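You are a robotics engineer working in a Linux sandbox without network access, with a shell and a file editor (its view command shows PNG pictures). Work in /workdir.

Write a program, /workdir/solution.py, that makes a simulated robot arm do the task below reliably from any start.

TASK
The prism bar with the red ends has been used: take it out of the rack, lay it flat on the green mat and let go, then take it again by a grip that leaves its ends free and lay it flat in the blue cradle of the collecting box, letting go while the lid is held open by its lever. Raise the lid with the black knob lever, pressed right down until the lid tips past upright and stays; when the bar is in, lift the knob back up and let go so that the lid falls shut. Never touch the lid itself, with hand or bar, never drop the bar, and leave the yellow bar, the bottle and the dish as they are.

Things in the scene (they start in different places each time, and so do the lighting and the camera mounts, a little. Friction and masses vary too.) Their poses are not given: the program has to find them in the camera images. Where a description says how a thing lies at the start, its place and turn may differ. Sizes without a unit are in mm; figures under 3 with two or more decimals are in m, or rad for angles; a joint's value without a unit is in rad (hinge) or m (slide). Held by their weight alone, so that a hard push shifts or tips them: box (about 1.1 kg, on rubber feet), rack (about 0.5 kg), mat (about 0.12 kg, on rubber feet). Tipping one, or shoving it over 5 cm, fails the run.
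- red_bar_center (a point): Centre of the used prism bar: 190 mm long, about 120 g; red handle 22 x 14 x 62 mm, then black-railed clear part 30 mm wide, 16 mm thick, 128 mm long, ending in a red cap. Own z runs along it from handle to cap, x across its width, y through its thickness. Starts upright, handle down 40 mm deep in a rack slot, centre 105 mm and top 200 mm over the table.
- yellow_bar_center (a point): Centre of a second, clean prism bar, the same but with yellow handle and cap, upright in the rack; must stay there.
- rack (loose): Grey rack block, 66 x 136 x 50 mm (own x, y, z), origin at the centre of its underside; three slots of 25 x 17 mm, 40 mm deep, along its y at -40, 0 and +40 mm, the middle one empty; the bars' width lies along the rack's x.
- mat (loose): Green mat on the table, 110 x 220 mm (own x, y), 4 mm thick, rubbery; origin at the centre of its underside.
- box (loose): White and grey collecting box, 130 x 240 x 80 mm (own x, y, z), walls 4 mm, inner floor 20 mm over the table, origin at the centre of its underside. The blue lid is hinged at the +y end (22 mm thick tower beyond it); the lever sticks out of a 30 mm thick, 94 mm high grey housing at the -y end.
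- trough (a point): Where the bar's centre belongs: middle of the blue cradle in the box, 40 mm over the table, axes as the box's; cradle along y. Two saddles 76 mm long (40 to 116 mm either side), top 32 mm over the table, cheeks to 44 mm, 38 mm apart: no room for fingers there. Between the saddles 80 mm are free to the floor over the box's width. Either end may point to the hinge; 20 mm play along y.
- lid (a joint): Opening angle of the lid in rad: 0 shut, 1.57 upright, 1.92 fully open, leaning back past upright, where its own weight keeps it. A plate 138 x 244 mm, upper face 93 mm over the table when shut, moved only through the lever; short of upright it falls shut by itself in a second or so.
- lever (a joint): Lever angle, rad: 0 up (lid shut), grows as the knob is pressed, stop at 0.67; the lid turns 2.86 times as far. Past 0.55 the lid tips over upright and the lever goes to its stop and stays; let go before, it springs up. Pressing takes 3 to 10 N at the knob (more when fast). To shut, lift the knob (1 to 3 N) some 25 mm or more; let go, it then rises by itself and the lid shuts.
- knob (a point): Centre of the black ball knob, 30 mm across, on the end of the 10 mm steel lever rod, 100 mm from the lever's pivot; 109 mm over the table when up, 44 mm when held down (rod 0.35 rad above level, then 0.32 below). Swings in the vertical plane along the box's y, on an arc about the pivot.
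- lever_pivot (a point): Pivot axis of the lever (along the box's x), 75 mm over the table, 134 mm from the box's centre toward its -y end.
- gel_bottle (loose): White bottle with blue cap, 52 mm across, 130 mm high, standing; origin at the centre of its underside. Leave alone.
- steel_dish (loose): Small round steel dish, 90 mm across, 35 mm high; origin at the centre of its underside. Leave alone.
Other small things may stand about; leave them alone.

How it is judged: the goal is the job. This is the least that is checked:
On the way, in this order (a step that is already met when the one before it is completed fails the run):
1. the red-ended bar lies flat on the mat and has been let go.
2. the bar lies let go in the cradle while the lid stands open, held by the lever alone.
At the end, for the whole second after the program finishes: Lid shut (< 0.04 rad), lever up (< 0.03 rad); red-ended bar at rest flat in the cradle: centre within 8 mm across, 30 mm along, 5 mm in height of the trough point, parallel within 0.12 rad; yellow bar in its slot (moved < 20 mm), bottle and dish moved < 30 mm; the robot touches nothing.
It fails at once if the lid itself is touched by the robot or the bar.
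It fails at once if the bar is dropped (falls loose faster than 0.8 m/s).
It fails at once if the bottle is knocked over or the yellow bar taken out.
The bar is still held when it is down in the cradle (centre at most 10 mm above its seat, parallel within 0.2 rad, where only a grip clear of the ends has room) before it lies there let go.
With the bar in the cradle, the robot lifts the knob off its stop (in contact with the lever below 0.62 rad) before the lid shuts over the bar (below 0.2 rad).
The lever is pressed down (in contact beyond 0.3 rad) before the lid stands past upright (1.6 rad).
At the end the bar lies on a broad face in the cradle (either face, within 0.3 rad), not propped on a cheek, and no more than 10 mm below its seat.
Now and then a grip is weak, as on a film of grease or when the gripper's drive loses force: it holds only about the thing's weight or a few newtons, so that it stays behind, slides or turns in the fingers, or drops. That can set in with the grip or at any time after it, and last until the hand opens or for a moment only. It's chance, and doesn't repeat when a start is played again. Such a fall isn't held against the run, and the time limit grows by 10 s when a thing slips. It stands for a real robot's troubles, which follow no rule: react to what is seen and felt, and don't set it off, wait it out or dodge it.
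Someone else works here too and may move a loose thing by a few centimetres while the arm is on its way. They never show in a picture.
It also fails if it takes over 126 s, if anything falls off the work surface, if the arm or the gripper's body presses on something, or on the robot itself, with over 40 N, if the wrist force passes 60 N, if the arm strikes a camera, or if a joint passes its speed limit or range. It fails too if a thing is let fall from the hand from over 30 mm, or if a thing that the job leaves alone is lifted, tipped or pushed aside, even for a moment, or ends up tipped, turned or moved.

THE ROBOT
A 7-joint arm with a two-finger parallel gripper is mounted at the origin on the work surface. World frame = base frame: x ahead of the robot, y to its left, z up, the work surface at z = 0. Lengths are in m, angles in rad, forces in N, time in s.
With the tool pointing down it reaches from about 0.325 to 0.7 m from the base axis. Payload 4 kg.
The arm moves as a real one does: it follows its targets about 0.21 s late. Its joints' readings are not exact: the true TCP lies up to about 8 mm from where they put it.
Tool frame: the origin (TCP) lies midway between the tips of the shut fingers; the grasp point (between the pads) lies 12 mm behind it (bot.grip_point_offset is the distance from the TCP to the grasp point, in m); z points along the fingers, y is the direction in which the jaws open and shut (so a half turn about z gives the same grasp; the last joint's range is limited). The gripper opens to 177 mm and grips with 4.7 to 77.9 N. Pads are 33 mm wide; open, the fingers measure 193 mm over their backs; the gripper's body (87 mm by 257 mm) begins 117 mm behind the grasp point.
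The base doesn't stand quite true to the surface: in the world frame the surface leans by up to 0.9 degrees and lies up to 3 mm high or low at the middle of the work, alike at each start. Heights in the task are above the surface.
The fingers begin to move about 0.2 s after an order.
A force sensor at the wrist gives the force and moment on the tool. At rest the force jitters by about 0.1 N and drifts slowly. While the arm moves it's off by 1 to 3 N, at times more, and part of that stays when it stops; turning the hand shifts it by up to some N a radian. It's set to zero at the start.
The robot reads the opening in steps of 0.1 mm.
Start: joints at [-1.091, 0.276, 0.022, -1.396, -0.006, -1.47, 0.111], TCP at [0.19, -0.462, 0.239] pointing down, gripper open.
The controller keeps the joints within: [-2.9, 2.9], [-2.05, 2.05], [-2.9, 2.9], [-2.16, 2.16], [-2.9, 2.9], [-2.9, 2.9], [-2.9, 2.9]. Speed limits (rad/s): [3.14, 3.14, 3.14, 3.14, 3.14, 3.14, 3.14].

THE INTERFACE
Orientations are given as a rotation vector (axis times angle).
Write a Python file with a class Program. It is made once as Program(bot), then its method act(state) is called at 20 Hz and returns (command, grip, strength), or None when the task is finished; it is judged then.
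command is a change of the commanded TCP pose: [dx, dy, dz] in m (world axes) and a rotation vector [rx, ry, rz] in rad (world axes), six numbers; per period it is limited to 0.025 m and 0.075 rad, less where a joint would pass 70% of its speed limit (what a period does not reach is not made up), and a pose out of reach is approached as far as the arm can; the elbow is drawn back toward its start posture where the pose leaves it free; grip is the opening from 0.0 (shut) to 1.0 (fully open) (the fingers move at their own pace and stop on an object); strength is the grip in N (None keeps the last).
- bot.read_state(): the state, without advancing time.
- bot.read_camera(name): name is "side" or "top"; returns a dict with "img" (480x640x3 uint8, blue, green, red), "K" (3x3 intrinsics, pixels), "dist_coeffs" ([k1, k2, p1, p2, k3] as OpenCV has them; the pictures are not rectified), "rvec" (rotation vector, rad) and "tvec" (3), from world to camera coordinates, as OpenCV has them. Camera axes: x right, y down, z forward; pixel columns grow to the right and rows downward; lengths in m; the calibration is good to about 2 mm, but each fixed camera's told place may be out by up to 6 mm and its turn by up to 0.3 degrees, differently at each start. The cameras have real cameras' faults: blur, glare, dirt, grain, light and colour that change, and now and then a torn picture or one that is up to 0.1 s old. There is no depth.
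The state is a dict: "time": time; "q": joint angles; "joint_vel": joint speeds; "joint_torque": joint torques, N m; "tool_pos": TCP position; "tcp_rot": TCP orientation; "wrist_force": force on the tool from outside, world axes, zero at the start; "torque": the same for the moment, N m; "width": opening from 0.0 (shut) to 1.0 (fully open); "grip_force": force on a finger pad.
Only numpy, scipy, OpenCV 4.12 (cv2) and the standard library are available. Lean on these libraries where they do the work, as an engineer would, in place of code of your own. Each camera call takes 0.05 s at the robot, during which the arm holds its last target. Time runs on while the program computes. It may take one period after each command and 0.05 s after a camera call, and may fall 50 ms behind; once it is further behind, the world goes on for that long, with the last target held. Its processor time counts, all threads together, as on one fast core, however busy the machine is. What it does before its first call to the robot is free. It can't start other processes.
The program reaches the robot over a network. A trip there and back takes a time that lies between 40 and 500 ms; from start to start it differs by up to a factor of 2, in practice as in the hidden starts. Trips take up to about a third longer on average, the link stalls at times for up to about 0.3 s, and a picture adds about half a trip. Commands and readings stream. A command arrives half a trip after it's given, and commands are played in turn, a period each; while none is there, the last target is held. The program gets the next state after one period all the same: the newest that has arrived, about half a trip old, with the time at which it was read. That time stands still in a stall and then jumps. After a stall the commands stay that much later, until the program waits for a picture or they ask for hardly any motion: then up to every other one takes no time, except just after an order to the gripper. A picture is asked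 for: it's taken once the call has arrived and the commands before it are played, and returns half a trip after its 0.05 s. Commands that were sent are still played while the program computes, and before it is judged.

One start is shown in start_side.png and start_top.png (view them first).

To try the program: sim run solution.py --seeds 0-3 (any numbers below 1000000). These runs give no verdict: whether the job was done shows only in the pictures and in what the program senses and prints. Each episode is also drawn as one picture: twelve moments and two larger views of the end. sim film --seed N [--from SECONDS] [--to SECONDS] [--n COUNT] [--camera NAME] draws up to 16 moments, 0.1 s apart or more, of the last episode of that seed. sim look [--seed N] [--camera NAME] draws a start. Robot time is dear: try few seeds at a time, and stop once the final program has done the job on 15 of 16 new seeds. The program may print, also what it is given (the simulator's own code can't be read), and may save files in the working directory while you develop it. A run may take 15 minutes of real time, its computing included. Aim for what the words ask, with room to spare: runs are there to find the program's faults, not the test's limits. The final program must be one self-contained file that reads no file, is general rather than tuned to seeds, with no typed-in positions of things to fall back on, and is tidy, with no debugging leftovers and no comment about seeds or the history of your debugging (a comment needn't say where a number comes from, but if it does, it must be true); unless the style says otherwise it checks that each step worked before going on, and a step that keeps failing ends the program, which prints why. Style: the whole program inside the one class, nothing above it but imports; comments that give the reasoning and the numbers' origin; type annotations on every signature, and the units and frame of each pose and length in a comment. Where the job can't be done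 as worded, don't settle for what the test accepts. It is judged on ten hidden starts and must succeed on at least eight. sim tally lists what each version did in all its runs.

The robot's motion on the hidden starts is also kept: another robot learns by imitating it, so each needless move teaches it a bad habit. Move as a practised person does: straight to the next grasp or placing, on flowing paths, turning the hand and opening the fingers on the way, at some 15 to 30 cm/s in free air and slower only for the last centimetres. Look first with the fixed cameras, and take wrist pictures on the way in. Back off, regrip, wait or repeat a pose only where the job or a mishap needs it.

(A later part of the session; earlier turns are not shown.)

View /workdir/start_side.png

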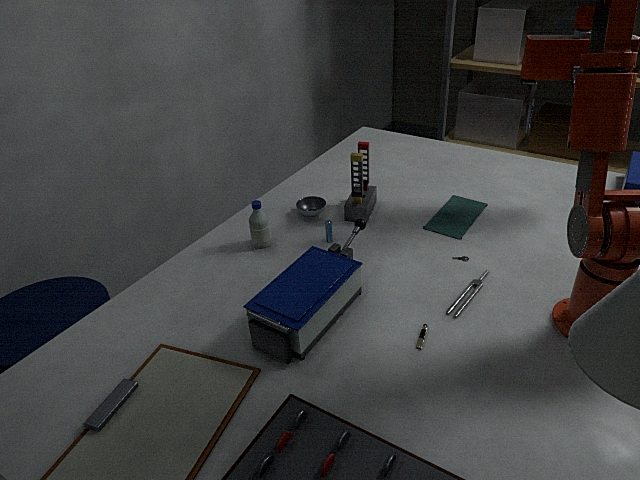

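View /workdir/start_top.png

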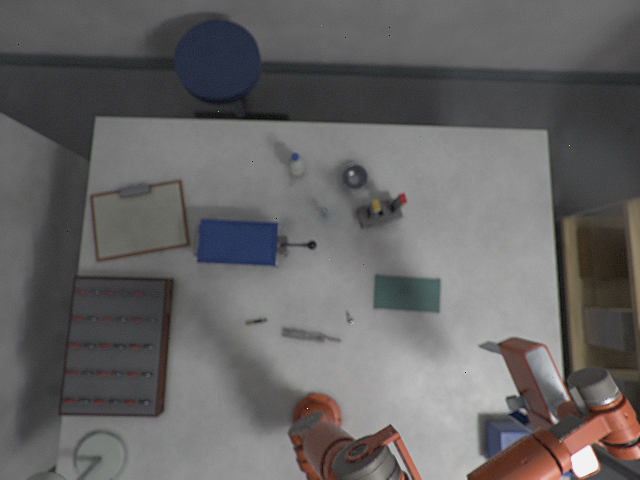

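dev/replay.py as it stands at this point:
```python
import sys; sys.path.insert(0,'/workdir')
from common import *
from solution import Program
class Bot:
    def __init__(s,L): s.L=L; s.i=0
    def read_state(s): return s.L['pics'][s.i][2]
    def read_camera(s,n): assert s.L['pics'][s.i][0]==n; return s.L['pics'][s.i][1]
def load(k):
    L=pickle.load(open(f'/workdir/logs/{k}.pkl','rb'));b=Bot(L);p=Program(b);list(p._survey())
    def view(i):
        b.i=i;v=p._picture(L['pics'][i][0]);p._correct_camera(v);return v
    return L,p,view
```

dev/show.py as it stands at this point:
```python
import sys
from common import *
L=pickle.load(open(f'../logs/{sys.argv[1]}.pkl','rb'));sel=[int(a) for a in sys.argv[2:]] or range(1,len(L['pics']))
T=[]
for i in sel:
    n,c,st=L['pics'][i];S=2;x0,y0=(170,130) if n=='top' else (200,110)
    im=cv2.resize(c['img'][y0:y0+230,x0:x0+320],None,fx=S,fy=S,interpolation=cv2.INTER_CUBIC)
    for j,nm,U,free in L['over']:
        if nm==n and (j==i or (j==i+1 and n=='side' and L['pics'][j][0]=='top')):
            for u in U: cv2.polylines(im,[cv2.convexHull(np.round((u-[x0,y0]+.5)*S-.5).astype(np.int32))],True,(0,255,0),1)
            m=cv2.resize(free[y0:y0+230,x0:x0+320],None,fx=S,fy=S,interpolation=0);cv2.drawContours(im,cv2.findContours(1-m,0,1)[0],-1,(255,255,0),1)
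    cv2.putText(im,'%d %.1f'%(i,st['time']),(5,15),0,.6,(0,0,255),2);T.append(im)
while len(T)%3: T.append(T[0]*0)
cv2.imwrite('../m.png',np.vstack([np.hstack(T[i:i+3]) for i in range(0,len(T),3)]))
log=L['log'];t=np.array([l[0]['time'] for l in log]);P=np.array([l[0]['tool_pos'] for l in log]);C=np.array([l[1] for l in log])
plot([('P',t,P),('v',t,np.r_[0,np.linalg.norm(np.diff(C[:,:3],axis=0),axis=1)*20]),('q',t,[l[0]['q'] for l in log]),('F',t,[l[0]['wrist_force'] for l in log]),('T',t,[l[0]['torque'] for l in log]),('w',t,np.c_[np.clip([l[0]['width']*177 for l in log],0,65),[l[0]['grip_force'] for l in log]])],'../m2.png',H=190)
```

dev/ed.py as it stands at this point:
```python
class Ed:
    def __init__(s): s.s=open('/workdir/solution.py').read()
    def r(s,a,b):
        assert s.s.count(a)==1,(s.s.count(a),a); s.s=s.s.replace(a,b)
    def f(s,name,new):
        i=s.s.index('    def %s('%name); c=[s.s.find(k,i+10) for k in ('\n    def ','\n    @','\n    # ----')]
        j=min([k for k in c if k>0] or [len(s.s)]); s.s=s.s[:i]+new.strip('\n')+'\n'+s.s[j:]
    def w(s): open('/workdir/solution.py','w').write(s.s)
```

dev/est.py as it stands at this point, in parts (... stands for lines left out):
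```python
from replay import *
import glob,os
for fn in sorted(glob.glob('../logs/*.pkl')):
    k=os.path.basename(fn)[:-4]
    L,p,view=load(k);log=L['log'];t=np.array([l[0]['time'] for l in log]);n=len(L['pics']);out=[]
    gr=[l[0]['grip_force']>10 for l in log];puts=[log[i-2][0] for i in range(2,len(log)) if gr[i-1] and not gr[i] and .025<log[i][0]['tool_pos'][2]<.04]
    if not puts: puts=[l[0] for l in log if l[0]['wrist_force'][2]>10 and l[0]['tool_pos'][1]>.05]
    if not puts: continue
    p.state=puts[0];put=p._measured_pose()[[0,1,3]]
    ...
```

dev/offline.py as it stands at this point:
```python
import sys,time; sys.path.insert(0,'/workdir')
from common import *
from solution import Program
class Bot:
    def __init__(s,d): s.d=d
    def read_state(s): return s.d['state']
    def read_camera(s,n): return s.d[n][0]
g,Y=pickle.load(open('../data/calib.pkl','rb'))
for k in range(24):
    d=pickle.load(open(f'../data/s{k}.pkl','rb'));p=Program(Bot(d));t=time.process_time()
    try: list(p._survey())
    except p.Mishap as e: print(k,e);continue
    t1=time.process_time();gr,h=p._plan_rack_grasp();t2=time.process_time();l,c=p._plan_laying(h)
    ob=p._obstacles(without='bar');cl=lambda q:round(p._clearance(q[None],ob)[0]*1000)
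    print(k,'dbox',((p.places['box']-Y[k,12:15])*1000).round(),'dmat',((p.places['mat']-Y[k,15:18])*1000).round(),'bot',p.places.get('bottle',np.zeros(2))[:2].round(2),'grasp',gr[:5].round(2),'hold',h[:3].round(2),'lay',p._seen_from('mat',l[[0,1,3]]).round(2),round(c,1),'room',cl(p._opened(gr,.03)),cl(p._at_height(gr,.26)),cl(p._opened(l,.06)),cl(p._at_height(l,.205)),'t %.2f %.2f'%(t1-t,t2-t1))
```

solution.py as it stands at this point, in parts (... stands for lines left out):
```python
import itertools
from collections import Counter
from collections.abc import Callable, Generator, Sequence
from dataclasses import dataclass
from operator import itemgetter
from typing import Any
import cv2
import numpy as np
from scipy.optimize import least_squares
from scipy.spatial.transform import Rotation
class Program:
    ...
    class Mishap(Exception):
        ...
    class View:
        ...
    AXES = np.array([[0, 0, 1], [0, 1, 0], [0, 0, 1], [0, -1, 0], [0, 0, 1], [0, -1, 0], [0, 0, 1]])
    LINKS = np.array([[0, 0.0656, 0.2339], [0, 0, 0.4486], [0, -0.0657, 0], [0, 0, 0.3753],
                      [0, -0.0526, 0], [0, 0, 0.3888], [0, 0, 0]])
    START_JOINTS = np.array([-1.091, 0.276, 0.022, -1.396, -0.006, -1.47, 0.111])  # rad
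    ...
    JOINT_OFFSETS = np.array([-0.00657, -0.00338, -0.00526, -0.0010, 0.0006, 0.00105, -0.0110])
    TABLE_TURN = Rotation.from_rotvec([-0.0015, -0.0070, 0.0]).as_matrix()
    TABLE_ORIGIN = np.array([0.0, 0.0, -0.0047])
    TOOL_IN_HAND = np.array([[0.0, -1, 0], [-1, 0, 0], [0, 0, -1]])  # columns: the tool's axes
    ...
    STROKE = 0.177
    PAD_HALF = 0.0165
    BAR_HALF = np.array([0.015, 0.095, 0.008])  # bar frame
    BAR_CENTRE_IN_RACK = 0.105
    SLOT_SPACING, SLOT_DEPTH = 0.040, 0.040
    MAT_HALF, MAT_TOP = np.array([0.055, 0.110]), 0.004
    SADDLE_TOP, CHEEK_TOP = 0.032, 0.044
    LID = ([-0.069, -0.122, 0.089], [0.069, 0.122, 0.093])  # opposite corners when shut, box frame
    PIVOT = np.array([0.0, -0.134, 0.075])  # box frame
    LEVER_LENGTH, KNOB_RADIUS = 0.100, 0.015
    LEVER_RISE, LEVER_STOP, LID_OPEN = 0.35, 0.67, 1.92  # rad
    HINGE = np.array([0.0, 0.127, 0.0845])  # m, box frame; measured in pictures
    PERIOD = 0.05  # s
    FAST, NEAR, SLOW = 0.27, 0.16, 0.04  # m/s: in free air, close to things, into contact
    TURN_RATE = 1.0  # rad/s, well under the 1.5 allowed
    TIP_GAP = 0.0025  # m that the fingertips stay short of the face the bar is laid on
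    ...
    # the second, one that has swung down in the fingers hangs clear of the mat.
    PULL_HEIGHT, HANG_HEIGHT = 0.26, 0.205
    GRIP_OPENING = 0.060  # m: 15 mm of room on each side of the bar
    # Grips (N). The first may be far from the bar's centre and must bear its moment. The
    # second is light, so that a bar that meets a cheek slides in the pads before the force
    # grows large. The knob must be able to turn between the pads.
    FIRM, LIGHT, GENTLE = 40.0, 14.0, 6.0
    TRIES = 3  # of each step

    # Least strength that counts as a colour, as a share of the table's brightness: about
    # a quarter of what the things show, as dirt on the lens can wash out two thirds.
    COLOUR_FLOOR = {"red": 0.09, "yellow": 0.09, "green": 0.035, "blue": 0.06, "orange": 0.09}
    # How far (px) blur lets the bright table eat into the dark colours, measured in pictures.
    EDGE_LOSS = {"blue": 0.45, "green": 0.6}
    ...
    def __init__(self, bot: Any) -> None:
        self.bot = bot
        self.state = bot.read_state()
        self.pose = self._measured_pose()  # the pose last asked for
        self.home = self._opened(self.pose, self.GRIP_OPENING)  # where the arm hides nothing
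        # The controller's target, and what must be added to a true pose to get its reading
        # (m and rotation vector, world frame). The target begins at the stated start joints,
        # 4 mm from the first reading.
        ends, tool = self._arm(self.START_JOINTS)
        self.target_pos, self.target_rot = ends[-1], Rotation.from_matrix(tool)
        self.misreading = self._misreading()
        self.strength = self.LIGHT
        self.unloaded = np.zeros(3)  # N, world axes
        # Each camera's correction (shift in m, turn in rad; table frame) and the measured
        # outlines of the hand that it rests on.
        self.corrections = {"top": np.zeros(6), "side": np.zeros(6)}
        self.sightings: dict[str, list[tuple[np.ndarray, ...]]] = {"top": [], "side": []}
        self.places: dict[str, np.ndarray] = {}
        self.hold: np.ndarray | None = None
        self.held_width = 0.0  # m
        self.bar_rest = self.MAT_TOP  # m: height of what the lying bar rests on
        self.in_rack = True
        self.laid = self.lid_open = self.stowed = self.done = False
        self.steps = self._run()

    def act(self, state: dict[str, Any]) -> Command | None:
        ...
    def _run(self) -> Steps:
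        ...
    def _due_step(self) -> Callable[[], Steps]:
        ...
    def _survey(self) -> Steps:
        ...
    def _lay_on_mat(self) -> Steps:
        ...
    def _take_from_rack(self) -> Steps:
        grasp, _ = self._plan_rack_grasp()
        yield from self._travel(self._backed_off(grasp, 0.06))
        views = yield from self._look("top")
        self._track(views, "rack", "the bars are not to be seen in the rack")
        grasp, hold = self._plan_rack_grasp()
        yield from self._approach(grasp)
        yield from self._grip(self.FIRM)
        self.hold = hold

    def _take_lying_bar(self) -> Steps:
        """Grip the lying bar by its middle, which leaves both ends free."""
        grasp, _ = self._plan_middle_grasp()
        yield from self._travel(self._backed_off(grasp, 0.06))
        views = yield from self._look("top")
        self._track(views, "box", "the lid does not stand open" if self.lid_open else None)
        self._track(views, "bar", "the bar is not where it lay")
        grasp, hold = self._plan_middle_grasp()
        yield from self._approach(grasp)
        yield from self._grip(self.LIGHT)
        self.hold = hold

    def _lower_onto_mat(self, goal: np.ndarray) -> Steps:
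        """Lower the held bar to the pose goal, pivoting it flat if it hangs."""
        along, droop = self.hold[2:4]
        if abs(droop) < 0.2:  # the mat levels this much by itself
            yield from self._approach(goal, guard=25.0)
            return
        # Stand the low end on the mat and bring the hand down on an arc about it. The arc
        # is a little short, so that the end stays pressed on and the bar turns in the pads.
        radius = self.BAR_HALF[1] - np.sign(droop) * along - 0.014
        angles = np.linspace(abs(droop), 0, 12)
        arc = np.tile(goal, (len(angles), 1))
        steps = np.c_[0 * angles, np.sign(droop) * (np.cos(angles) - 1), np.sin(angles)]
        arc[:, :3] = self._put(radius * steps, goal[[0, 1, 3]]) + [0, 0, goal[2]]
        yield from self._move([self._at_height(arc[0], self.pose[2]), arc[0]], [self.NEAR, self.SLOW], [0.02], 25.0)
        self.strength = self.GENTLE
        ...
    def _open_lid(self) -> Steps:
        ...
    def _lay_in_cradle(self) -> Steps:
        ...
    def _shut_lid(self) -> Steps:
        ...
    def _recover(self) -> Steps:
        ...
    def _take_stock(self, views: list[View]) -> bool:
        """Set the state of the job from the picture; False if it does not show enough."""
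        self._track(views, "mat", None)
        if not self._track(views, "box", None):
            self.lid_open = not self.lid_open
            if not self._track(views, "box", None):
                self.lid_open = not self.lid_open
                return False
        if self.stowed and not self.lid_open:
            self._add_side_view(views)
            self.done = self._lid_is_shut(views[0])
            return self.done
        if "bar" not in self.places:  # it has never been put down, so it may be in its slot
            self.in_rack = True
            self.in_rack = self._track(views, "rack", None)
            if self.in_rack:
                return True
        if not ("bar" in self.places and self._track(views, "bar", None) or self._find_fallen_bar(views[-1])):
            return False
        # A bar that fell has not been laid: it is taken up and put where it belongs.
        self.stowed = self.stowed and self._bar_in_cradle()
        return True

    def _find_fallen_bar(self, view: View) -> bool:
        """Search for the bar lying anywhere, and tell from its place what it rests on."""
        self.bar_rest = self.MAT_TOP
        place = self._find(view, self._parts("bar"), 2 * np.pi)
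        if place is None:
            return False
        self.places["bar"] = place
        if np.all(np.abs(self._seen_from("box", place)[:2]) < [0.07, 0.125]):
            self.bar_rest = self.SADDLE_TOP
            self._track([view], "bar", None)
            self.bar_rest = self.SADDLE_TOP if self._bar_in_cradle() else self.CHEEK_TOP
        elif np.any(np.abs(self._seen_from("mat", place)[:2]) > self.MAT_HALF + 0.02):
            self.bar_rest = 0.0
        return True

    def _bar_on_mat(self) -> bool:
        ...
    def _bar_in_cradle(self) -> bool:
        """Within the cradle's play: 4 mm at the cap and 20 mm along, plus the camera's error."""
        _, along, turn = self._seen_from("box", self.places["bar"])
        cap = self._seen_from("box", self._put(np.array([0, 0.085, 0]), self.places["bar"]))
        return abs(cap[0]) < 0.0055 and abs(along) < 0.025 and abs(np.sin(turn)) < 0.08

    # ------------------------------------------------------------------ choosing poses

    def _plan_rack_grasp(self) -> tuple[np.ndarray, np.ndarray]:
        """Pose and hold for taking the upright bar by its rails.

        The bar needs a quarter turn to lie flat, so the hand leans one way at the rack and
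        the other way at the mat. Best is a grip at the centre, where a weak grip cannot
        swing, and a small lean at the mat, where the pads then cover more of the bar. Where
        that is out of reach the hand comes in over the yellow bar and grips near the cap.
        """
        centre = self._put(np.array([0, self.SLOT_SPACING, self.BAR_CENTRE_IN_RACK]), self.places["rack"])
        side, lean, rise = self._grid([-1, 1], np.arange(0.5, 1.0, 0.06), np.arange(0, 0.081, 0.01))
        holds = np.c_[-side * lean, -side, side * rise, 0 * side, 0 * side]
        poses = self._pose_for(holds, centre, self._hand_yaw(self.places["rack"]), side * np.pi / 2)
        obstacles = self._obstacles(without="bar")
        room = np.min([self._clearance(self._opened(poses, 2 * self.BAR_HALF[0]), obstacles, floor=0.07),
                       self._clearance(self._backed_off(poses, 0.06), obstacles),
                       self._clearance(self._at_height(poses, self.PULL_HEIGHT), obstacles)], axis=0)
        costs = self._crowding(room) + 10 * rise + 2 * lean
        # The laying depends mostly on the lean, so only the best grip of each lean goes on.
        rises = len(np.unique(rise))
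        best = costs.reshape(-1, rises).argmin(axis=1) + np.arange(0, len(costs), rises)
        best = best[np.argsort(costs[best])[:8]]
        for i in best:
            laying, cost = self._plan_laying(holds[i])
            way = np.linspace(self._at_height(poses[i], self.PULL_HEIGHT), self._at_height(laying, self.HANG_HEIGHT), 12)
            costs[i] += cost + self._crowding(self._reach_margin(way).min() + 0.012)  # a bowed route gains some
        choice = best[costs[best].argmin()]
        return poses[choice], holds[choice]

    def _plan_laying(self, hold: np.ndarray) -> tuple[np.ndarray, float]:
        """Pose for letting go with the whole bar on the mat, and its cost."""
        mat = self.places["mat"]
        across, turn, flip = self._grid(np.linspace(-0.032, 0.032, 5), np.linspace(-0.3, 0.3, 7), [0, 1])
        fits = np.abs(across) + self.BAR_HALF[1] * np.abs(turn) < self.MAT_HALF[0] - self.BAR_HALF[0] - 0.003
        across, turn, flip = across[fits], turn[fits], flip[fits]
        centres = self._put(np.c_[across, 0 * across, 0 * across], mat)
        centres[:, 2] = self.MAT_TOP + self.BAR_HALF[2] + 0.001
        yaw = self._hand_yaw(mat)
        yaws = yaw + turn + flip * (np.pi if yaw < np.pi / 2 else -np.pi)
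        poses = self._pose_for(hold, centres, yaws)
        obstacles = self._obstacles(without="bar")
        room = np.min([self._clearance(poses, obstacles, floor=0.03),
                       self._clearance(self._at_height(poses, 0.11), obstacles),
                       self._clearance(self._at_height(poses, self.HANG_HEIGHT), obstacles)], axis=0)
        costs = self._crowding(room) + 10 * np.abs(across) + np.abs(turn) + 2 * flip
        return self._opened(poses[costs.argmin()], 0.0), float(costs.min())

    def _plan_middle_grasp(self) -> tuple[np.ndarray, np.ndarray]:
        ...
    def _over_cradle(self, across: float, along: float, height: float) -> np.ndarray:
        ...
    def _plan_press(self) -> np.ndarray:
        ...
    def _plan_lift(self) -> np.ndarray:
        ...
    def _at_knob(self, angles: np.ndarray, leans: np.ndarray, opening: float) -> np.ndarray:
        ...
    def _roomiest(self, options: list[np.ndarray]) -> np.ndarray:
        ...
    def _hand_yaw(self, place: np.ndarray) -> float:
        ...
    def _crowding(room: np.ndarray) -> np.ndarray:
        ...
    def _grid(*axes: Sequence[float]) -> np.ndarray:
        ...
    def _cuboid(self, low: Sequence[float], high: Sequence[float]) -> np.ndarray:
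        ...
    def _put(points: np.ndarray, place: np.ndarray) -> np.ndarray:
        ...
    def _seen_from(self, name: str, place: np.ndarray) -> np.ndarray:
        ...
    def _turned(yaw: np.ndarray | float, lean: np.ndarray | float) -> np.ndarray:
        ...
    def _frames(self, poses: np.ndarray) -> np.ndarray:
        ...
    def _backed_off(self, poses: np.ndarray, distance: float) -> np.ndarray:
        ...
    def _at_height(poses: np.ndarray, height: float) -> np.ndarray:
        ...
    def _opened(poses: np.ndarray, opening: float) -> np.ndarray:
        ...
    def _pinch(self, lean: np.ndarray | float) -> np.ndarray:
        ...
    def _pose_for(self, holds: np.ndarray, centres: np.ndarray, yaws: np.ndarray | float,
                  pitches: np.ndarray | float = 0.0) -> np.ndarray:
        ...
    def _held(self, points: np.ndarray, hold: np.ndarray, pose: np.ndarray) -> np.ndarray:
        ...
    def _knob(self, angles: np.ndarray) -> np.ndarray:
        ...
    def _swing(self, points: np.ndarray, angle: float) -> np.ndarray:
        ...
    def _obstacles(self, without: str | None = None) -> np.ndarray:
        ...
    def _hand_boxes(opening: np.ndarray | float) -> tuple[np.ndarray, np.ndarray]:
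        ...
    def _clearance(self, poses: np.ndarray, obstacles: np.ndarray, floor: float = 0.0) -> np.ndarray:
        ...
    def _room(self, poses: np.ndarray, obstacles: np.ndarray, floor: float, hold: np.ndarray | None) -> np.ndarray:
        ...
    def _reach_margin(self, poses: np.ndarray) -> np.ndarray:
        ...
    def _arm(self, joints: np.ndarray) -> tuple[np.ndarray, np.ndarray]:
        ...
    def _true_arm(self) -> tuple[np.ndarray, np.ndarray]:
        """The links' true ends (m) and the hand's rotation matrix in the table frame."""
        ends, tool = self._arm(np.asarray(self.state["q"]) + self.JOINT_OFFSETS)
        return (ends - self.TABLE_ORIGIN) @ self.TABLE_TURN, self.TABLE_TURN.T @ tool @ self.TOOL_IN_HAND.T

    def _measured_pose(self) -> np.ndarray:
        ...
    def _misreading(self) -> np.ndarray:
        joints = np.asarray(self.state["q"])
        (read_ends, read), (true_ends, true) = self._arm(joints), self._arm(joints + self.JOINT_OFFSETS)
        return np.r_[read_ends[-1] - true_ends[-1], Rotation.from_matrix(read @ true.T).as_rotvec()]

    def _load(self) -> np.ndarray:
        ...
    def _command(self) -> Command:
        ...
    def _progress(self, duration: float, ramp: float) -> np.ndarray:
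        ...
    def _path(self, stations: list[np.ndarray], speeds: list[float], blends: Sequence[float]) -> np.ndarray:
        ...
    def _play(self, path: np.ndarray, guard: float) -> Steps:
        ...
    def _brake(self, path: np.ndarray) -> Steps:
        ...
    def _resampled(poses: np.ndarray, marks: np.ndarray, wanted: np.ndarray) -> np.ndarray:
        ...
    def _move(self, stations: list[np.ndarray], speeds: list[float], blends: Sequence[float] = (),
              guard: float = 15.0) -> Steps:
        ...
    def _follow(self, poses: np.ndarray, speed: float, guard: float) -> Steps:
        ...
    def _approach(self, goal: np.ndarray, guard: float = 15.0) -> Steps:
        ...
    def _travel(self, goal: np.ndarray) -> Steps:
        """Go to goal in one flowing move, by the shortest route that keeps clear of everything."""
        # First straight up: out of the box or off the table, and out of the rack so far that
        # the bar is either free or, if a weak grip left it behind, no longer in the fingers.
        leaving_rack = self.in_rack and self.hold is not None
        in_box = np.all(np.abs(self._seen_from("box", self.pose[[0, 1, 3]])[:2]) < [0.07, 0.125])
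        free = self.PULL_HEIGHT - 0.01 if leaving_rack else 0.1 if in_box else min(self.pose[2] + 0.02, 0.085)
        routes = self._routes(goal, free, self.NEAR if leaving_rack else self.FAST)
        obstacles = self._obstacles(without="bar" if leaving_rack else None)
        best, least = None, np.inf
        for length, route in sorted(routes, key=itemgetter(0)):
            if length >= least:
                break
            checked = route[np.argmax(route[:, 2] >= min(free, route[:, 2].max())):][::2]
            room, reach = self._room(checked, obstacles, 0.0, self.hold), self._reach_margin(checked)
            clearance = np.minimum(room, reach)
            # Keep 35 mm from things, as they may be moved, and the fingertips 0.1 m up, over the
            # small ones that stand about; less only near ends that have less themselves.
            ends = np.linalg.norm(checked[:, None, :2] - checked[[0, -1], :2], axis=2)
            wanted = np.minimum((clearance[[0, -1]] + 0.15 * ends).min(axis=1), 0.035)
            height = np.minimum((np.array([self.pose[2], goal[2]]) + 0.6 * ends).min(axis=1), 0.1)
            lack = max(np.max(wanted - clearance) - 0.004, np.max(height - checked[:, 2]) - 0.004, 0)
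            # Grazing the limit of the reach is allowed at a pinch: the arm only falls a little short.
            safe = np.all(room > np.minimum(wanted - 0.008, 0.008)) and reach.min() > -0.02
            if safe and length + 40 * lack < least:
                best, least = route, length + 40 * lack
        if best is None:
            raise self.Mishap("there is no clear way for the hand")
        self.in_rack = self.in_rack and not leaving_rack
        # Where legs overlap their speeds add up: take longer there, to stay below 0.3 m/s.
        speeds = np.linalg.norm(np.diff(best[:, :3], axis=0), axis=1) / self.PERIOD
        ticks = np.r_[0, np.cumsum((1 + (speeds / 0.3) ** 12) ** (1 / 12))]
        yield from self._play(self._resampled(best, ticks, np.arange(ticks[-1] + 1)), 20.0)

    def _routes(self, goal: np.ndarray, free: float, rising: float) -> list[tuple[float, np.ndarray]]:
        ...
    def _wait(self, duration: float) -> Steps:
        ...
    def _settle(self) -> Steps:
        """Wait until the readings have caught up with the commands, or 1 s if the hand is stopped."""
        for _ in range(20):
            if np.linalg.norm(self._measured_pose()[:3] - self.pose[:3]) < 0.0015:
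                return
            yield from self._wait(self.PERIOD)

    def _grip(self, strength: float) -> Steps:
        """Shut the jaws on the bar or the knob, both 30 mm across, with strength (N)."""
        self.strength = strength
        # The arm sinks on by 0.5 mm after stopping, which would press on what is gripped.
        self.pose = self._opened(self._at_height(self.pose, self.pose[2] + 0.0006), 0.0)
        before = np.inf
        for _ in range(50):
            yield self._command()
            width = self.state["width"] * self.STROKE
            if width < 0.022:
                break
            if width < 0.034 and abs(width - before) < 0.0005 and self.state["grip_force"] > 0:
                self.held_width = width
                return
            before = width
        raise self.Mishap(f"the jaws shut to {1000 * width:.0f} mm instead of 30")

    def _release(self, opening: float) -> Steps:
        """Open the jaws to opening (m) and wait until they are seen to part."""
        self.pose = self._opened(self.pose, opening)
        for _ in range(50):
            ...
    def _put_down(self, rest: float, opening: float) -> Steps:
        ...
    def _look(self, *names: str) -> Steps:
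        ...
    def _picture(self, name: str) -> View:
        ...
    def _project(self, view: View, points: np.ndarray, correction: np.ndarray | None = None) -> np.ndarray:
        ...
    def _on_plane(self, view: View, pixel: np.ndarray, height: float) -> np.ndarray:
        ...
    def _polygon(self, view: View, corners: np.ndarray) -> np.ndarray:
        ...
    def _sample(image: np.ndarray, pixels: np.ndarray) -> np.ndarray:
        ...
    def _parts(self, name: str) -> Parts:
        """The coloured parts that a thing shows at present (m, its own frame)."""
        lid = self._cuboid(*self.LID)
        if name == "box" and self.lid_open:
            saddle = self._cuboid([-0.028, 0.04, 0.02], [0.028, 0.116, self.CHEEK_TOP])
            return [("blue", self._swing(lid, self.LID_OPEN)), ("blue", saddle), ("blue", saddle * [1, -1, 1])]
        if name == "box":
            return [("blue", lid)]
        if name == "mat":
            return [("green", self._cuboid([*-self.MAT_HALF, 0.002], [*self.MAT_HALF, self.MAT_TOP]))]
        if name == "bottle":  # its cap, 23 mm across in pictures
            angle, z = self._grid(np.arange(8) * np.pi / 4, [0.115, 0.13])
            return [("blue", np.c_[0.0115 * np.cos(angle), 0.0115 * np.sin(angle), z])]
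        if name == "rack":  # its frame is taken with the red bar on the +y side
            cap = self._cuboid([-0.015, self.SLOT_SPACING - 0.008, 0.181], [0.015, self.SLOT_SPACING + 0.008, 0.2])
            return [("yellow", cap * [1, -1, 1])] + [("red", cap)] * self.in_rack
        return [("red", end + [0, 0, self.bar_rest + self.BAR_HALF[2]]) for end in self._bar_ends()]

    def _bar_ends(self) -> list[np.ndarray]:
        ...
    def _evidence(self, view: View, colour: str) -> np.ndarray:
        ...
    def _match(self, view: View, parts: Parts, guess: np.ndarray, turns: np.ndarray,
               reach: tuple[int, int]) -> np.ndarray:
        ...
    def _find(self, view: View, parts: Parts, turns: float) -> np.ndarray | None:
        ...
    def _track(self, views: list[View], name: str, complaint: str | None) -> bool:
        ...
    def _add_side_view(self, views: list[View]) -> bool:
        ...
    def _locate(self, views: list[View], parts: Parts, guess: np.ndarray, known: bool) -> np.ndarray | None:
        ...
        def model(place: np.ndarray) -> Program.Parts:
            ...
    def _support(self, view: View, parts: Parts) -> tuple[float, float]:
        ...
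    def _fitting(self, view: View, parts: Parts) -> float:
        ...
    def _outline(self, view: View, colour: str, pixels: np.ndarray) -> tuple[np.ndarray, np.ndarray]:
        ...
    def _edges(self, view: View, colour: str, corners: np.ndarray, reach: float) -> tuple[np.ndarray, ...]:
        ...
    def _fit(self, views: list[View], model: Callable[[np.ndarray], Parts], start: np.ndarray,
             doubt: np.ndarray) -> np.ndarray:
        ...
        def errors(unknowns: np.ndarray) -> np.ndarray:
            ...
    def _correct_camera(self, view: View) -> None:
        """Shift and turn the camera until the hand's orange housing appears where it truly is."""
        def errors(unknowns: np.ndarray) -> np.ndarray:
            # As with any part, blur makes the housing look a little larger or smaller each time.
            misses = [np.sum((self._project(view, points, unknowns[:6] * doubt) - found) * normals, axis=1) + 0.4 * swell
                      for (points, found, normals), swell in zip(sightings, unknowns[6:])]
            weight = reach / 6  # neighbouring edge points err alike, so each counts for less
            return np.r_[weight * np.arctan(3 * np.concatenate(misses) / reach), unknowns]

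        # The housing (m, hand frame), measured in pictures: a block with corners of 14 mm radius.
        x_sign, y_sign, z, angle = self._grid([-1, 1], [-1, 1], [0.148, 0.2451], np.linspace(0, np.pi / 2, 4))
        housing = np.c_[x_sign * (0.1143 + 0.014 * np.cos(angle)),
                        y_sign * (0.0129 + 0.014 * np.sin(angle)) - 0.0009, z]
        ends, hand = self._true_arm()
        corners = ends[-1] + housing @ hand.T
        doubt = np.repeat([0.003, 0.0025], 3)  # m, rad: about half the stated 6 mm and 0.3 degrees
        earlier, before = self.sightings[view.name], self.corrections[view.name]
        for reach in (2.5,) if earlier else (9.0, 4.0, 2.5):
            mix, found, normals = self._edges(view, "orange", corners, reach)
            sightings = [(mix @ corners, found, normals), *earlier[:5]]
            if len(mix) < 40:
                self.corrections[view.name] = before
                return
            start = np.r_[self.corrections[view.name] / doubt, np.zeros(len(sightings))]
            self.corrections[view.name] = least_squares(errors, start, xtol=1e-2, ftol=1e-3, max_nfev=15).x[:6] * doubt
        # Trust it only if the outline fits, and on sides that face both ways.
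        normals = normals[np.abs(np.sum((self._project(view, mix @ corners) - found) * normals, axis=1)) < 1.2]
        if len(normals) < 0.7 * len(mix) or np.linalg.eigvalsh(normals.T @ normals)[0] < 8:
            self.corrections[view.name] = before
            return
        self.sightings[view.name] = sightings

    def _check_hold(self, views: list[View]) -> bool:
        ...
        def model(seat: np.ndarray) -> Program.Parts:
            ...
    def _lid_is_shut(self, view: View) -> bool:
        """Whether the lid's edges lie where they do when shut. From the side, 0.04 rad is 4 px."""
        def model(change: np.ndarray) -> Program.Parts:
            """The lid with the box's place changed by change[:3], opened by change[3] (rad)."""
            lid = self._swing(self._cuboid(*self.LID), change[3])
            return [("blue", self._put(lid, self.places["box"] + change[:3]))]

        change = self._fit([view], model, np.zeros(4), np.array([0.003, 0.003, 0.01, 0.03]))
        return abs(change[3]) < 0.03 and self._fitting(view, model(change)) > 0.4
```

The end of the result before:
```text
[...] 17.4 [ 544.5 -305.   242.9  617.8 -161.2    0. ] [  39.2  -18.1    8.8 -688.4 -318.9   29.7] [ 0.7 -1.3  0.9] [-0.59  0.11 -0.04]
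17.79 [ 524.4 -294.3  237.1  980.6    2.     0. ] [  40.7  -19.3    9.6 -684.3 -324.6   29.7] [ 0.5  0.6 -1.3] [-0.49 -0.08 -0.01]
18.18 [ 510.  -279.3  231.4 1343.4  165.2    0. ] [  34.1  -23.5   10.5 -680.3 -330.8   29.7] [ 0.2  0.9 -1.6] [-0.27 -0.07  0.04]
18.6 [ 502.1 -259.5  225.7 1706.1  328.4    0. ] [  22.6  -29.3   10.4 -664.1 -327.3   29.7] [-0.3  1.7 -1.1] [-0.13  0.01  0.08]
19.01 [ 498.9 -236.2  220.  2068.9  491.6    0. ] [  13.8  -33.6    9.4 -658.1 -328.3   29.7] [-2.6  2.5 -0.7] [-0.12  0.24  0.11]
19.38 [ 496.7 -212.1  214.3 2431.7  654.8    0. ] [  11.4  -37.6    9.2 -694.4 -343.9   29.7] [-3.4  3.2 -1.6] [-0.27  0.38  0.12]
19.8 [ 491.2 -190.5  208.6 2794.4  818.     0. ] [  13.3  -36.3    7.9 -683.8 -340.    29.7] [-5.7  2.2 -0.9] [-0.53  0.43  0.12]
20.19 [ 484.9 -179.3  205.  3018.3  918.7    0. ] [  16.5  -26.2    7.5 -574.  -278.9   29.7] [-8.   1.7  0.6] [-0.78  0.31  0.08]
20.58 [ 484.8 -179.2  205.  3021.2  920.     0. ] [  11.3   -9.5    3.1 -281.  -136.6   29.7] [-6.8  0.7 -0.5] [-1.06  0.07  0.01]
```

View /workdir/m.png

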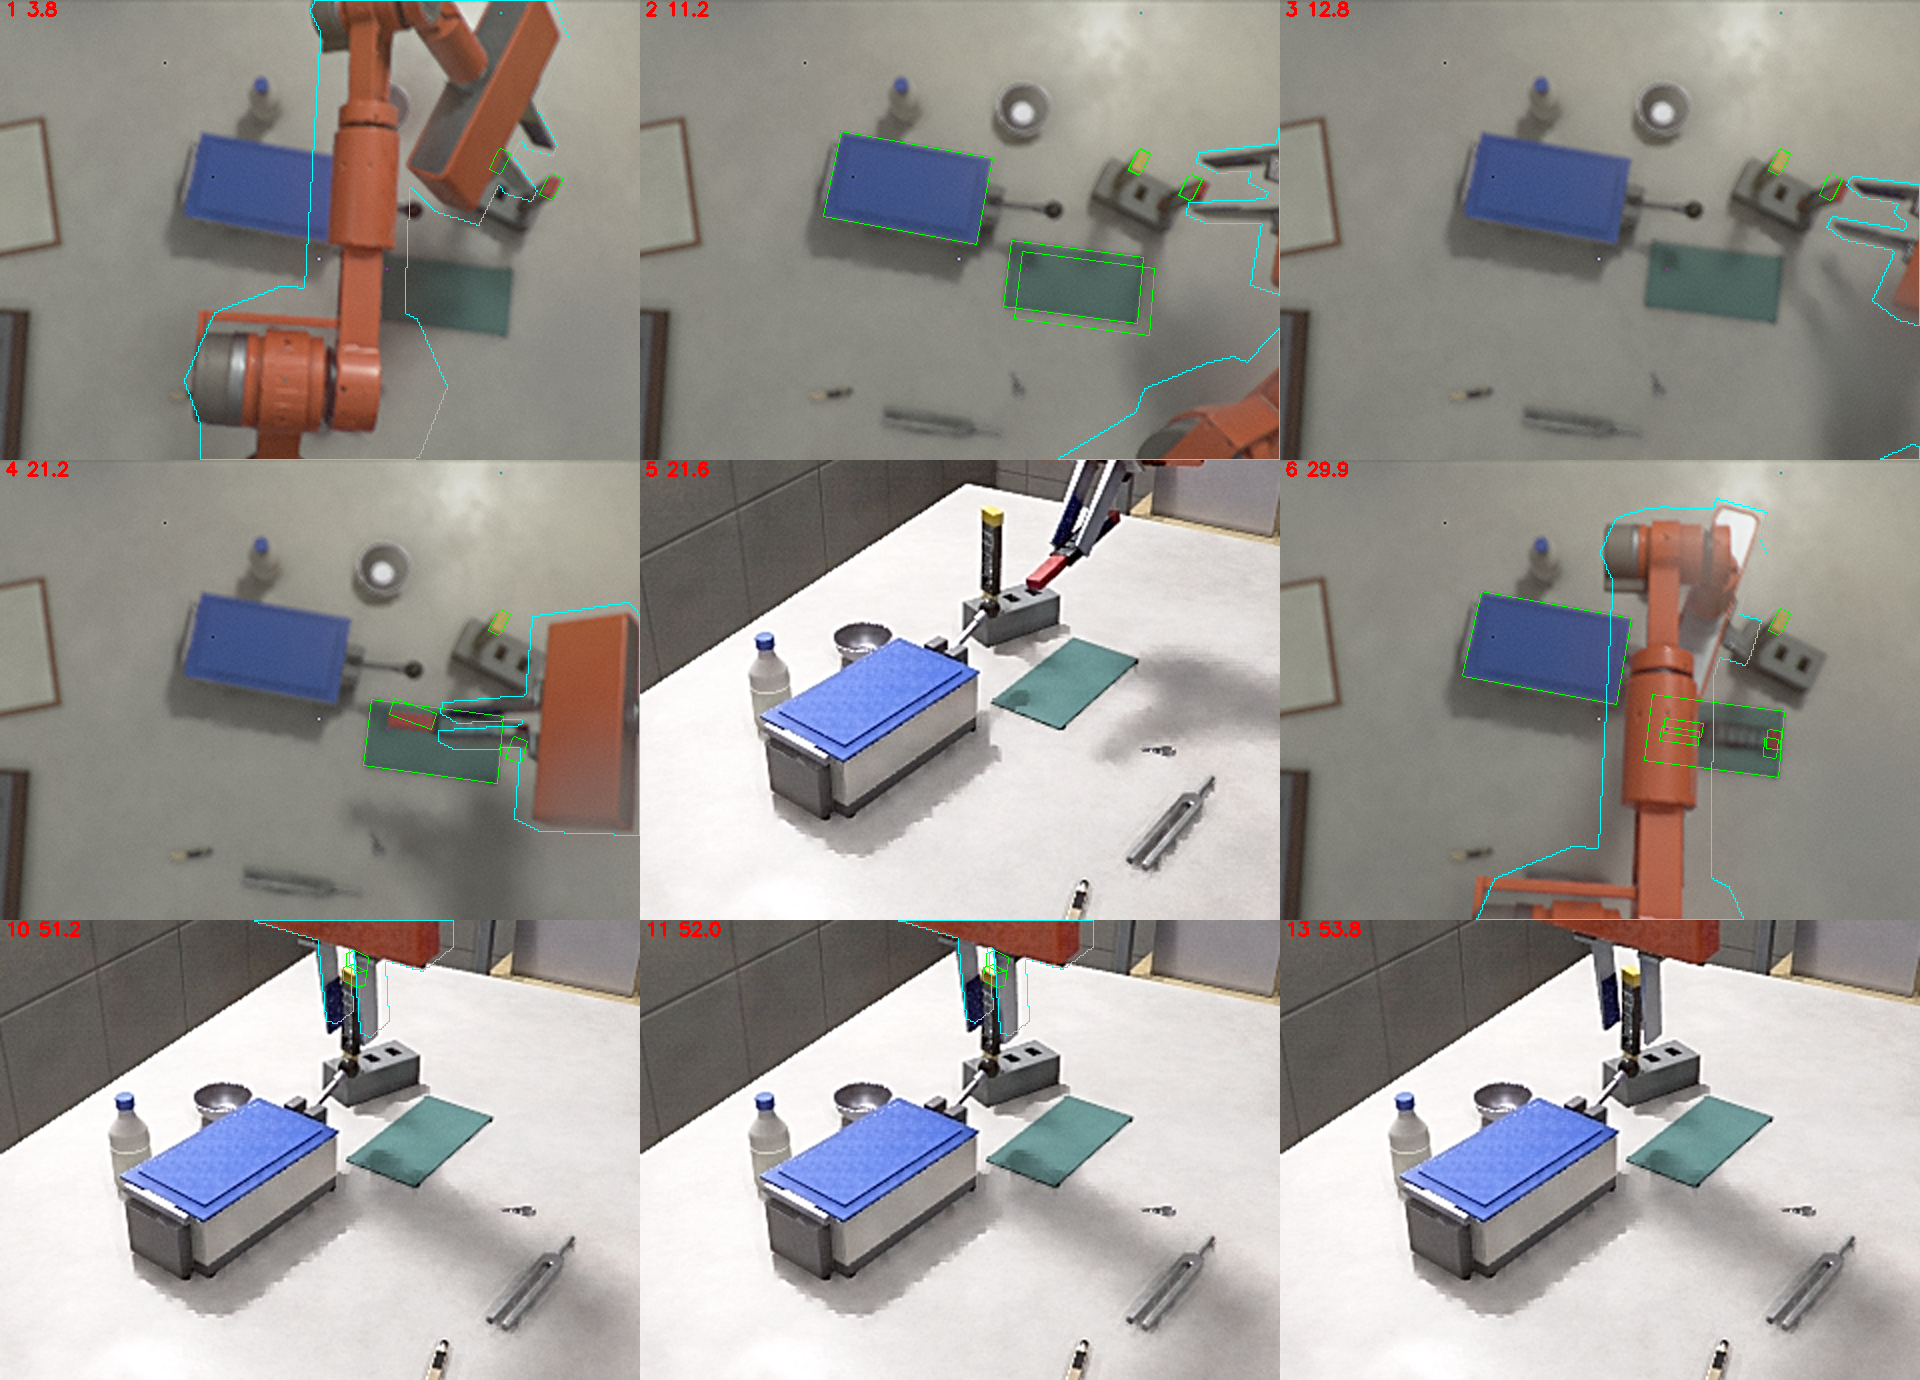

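```bash
cd /workdir/dev && export OPENBLAS_NUM_THREADS=1; cat > rp.py <<'E'
from replay import *
np.set_printoptions(suppress=True,linewidth=200)
L,p,view=load(4953)
print([(i,n,round(s['time'],1)) for i,(n,c,s) in enumerate(L['pics'])])
p.in_rack=False;p.lid_open=True
o=p._support
def sup(v,parts):
    r=o(v,parts);print('   sup',np.round(r,2),round(p._fitting(v,parts),2));return r
for i in range(1,len(L['pics'])):
    v=view(i)
    if i>=5:
        p._support=sup;print(i,p._find(v,p._parts('bar'),2*np.pi));p._support=o
L,p,view=load(17218)
for i in range(1,len(L['pics'])):
    v=view(i)
    if v.name=='side': print(i,(p.corrections['side']*1000).round(1),len(p.sightings['side']))
    else: p._track([v],'box',None) if i<7 else 0
E
python3 rp.py; python3 show.py 4953 5 6 7
```

View /workdir/m.png

```text
[(0, 'top', 0.4), (1, 'top', 4.1), (2, 'top', 10.2), (3, 'top', 15.7), (4, 'top', 21.0), (5, 'top', 27.7), (6, 'top', 31.5), (7, 'top', 33.0), (8, 'top', 35.9)]
   sup [0.15 0.66] 0.6
5 None
   sup [1.  0.6] 0.6
6 None
   sup [1.  0.6] 0.58
7 [ 0.4313 -0.2659 -3.0884]
   sup [0.64 0.62] 0.53
8 None
5 [ 0.3  2.2 -7.3 -6.8 -2.3 -0.8] 1
10 [ 0.3  2.2 -7.3 -6.8 -2.3 -0.8] 1
11 [ 0.3  2.2 -7.3 -6.8 -2.3 -0.8] 1
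13 [ 0.3  2.2 -7.3 -6.8 -2.3 -0.8] 1
15 [ 0.3  2.2 -7.3 -6.8 -2.3 -0.8] 1
17 [ 0.3  2.2 -7.3 -6.8 -2.3 -0.8] 1
19 [ 0.3  2.2 -7.3 -6.8 -2.3 -0.8] 1
```

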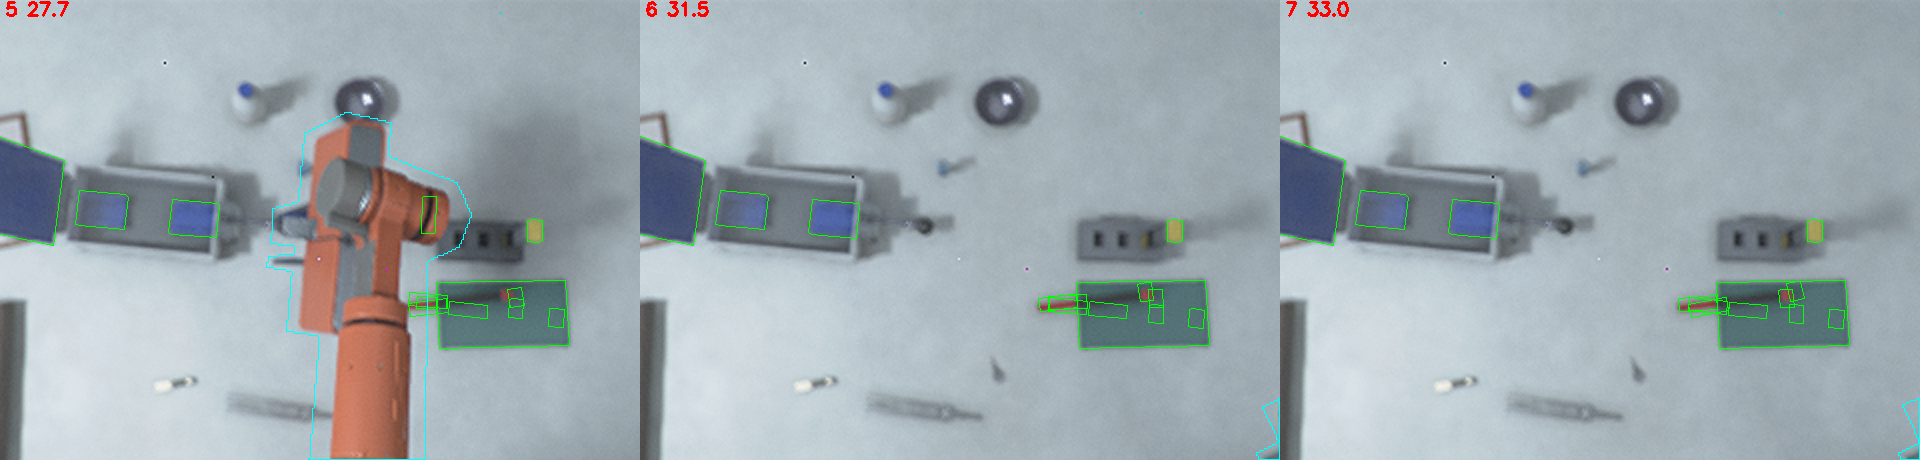

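```bash
cd /workdir/dev && export OPENBLAS_NUM_THREADS=1; cp ../solution.py sol_before.py; python3 - <<'E'
from ed import Ed
e=Ed()
# grasp side is kept
e.r('''        grasp, _ = self._plan_rack_grasp()
        yield from self._travel(self._backed_off(grasp, 0.06))''','''        grasp, _ = self._plan_rack_grasp([-1, 1])
        yield from self._travel(self._backed_off(grasp, 0.06))''')
e.r('''        grasp, hold = self._plan_rack_grasp()
''','''        grasp, hold = self._plan_rack_grasp([np.sign(grasp[4])])  # from the side the hand is on
''')
e.r('''    def _plan_rack_grasp(self) -> tuple[np.ndarray, np.ndarray]:
        """Pose and hold for taking the upright bar by its rails.
''','''    def _plan_rack_grasp(self, sides: Sequence[float]) -> tuple[np.ndarray, np.ndarray]:
        """Pose and hold for taking the upright bar by its rails; sides are the lean's allowed signs.
''')
e.r("self._grid([-1, 1], np.arange(0.5, 1.0, 0.06)","self._grid(sides, np.arange(0.5, 1.0, 0.06)")
e.r("np.abs(turn) + 2 * flip","np.abs(turn) + 4 * flip")
# joint speeds
e.r('''        # Where legs overlap their speeds add up: take longer there, to stay below 0.3 m/s.
        speeds = np.linalg.norm(np.diff(best[:, :3], axis=0), axis=1) / self.PERIOD
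        ticks = np.r_[0, np.cumsum((1 + (speeds / 0.3) ** 12) ** (1 / 12))]
        yield from self._play(self._resampled(best, ticks, np.arange(ticks[-1] + 1)), 20.0)
''','''        yield from self._play(self._paced(best), 20.0)

    def _paced(self, path: np.ndarray) -> np.ndarray:
        """The path, slowed smoothly wherever the TCP would pass 0.3 m/s or a joint 1.5 rad/s.

        From 2.2 rad/s the controller cuts commands short, and the hand strays from its route.
        """
        joints, joint_steps = np.array(self.state["q"]), []
        turns = Rotation.from_matrix(self._frames(path))
        moves = np.c_[np.diff(path[:, :3], axis=0), (turns[1:] * turns[:-1].inv()).as_rotvec()]
        for move in moves:
            ends, axes, _ = self._arm(joints)
            jacobian = np.c_[np.cross(axes, ends[-1] - ends[:-1]), axes].T
            step = jacobian.T @ np.linalg.solve(jacobian @ jacobian.T + 1e-4 * np.eye(6), move)
            joint_steps.append(np.abs(step).max())
            joints += step
        haste = np.c_[np.linalg.norm(moves[:, :3], axis=1) / 0.3, np.array(joint_steps) / 1.5] / self.PERIOD
        ticks = np.r_[0, np.cumsum((1 + np.sum(haste ** 12, axis=1)) ** (1 / 12))]
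        return self._resampled(path, ticks, np.arange(ticks[-1] + 1))
''')
e.f('_arm','''
    def _arm(self, joints: np.ndarray) -> tuple[np.ndarray, np.ndarray, np.ndarray]:
        """The links' ends (m), the joints' axes and the tool's rotation matrix in the world frame."""
        steps = Rotation.from_rotvec(self.AXES * joints[:, None]).as_matrix()
        turns = np.array(list(itertools.accumulate(steps, np.matmul)))
        ends = np.cumsum(np.einsum("nij,nj->ni", turns, self.LINKS), axis=0)
        return np.vstack([np.zeros(3), ends]), np.einsum("nij,nj->ni", turns, self.AXES), turns[-1] * [-1, -1, 1]
''')
e.r("ends, tool = self._arm(self.START_JOINTS)","ends, _, tool = self._arm(self.START_JOINTS)")
e.r("ends, tool = self._arm(np.asarray","ends, _, tool = self._arm(np.asarray")
e.r('''        (read_ends, read), (true_ends, true) = self._arm(joints), self._arm(joints + self.JOINT_OFFSETS)
''','''        read_ends, _, read = self._arm(joints)
        true_ends, _, true = self._arm(joints + self.JOINT_OFFSETS)
''')
# look
e.f('_look','''
    def _look(self, name: str) -> Steps:
        """A picture of the hand at rest, which also corrects the camera. Returns a list of views."""
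        yield from self._wait(0.25)  # the arm's lag
        view = self._picture(name)
        turn = Rotation.from_rotvec(self.state["tcp_rot"]) * self.target_rot.inv()
        if np.linalg.norm(self.state["tool_pos"] - self.target_pos) > 0.005 or turn.magnitude() > 0.03:
            # Commands were cut short: let the hand stop, and finish the move from there.
            yield from self._wait(0.3)
            self._retarget()
            goal, self.pose = self.pose, self._opened(self._measured_pose(), self.pose[5])
            yield from self._move([goal], [self.NEAR])
            yield from self._wait(0.25)
            view = self._picture(name)
        if np.abs(self.state["joint_vel"]).max() < 0.008:
            self._retarget()
        self.unloaded = np.array(self.state["wrist_force"])
        self._correct_camera(view)
        if name == "top" and not self.in_rack:
            self._track([view], "rack", None)  # the yellow bar is what routes must clear most
        return [view]

    def _retarget(self) -> None:
        """With the hand at rest, its reading is the controller's target."""
        self.target_pos = np.array(self.state["tool_pos"])
        self.target_rot = Rotation.from_rotvec(self.state["tcp_rot"])
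''')
# side camera
e.r('''        earlier, before = self.sightings[view.name], self.corrections[view.name]
        for reach in (2.5,) if earlier else (9.0, 4.0, 2.5):
            mix, found, normals = self._edges(view, "orange", corners, reach)
            sightings = [(mix @ corners, found, normals), *earlier[:5]]
            if len(mix) < 40:
''','''        earlier, before = self.sightings[view.name], self.corrections[view.name]
        for reach in (2.5,) if earlier else (9.0, 4.0, 2.5):
            mix, found, normals = self._edges(view, "orange", corners, reach)
            sightings = [(mix @ corners, found, normals), *earlier[:5]]
            # From the side the arm, orange too, is often behind the housing and passes for its edge.
            if len(mix) < (120 if view.name == "side" else 40):
''')
e.r('''        change = self._fit([view], model, np.zeros(4), np.array([0.003, 0.003, 0.01, 0.03]))
''','''        # The side camera may be several px out, so the lid's shape decides, not its position.
        shut = [("blue", self._cuboid(*self.LID))]
        shift = self._match(view, shut, self.places["box"], np.zeros(1), (8, 8)) - self.places["box"]
        change = self._fit([view], model, np.r_[shift, 0], np.array([0.004, 0.004, 0.01, 0.03]))
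''')
# bar on its edge
e.r('''        self.in_rack = True
        self.laid = self.lid_open''','''        self.in_rack, self.on_edge = True, False
        self.laid = self.lid_open''')
e.r('''        return [("red", end + [0, 0, self.bar_rest + self.BAR_HALF[2]]) for end in self._bar_ends()]
''','''        axes = [2, 1, 0] if self.on_edge else [0, 1, 2]
        return [("red", end[:, axes] + [0, 0, self.bar_rest + self.BAR_HALF[axes[2]]]) for end in self._bar_ends()]
''')
e.r('''        place = self._find(view, self._parts("bar"), 2 * np.pi)
        if place is None:
            return False
''','''        for self.on_edge in (False, True):
            place = self._find(view, self._parts("bar"), 2 * np.pi)
            if place is not None:
                break
        else:
            self.on_edge = False
            return False
''')
e.r('''        yield from self._approach(grasp)
        yield from self._grip(self.LIGHT)
        self.hold = hold
''','''        yield from self._approach(grasp)
        self.on_edge = False  # the jaws tell better than the picture
        try:
            yield from self._grip(self.LIGHT)
        except self.Mishap:
            if abs(self.held_width - 2 * self.BAR_HALF[2]) < 0.004:
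                yield from self._tip_over()
            raise
        self.hold = hold

    def _tip_over(self) -> Steps:
        """Topple a bar that has fallen on its narrow edge, by pushing its top with one finger."""
        yield from self._release(self.GRIP_OPENING)
        # 20 mm up, the tips pass over the flat bar. They touch it after 22 mm and tip it in 12 more.
        raised = self._at_height(self.pose, self.pose[2] + 0.018)
        pushed = raised + np.outer([0.038, -0.038], np.r_[self._frames(raised)[:, 0], 0, 0, 0])
        room = self._clearance(pushed, self._obstacles())
        if room.max() > 0.003:
            yield from self._move([raised, pushed[room.argmax()]], [self.NEAR, self.SLOW], [0.002])
''')
e.f('_grip','''
    def _grip(self, strength: float) -> Steps:
        """Shut the jaws on the bar or the knob, both 30 mm across, with strength (N)."""
        self.strength = strength
        # The arm sinks on by 0.5 mm after stopping, which would press on what is gripped.
        self.pose = self._opened(self._at_height(self.pose, self.pose[2] + 0.0006), 0.0)
        self.held_width = np.inf
        for _ in range(50):
            yield self._command()
            before, self.held_width = self.held_width, self.state["width"] * self.STROKE
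            gripping = self.state["grip_force"] > 0 and abs(self.held_width - before) < 0.0005
            if self.held_width < (0.034 if gripping else 0.003):
                break
        if not 0.022 < self.held_width < 0.034:
            raise self.Mishap(f"the jaws shut to {1000 * self.held_width:.0f} mm instead of 30")
''')
e.r("    TRIES = 3  # of each step","    TRIES = 4  # of each step")
e.w()
E
sed -i 's/p._plan_rack_grasp()/p._plan_rack_grasp([-1,1])/' offline.py
cat > rp.py <<'E'
from replay import *
import glob
np.set_printoptions(suppress=True,linewidth=200)
L,p,view=load(4953)
p.in_rack=False;p.lid_open=True
for i in range(1,len(L['pics'])):
    v=view(i)
    if i>=5: print(i,p._find_fallen_bar(v),p.on_edge,p.places.get('bar'))
class P(Program):
    def _fit(s,*a):
        s.ch=super()._fit(*a);return s.ch
    def _fitting(s,*a):
        s.fi=super()._fitting(*a);return s.fi
for f in sorted(glob.glob('../logs/*.pkl')):
    try: L,p,view=load(f.split('/')[-1][:-4])
    except Exception as e: continue
    p.__class__=P;o=[]
    for i in range(1,len(L['pics'])):
        v=view(i)
        if v.name=='top':
            p.lid_open=False
            if not p._track([v],'box',None): p.lid_open=True;p._track([v],'box',None)
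        else: r=p._lid_is_shut(v);o.append('%d:%s a%.3f f%.2f n%d'%(i,'Y' if r else 'n',p.ch[3],p.fi,len(p.sightings['side'])))
    print(f,o)
E
python3 rp.py
```

```text
5 False False None
6 True True [ 0.4309 -0.2632 -3.0266]
7 True False [ 0.4313 -0.2659 -3.0884]
8 False False [ 0.4313 -0.2659 -3.0884]
../logs/10522.pkl ['5:Y a-0.010 f0.46 n0', '7:Y a-0.009 f0.44 n1', '9:n a0.000 f0.36 n1', '10:Y a-0.001 f0.99 n2']
../logs/12045.pkl ['5:n a0.001 f0.38 n1', '7:Y a-0.010 f0.43 n2', '9:n a-0.003 f0.37 n2', '10:Y a-0.005 f0.99 n3']
../logs/12601.pkl ['5:n a0.009 f0.35 n1', '8:Y a0.000 f0.92 n2']
../logs/16919.pkl ['5:n a0.005 f0.38 n0', '7:Y a-0.003 f0.46 n1', '9:n a-0.004 f0.36 n1', '10:Y a-0.008 f0.98 n1']
../logs/17218.pkl ['5:Y a-0.005 f0.98 n0', '10:Y a-0.004 f0.99 n1', '11:Y a-0.004 f0.98 n2', '13:Y a-0.005 f0.99 n3', '15:Y a-0.005 f0.99 n3', '17:Y a-0.005 f0.99 n3', '19:Y a-0.004 f0.99 n3']
../logs/17963.pkl ['11:n a0.009 f0.35 n1', '12:n a0.009 f0.35 n2', '15:Y a-0.007 f0.98 n3']
../logs/19777.pkl ['7:Y a0.003 f0.81 n0']
../logs/20304.pkl ['7:Y a-0.006 f0.99 n1']
../logs/22089.pkl ['3:Y a-0.006 f1.00 n0', '6:n a0.003 f0.37 n1', '10:Y a0.006 f0.40 n2', '14:Y a0.004 f0.42 n3', '17:Y a-0.007 f1.00 n4']
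../logs/25570.pkl ['7:Y a-0.000 f0.99 n1']
../logs/27958.pkl ['5:Y a0.001 f0.43 n1', '8:Y a-0.002 f0.98 n2']
../logs/47799.pkl ['5:Y a0.006 f0.44 n1', '8:Y a-0.006 f0.99 n2']
../logs/4950.pkl ['5:n a0.001 f0.12 n0', '7:n a0.003 f0.27 n1', '9:n a-0.011 f0.31 n2', '10:Y a-0.003 f0.99 n3']
../logs/4953.pkl []
../logs/7037.pkl ['3:Y a-0.005 f0.98 n0', '11:Y a-0.003 f1.00 n1']
../logs/7767.pkl ['5:Y a0.019 f0.40 n1', '8:Y a-0.007 f0.94 n2']
../logs/9017.pkl ['3:Y a-0.003 f0.99 n1', '8:Y a-0.004 f0.99 n2']
```

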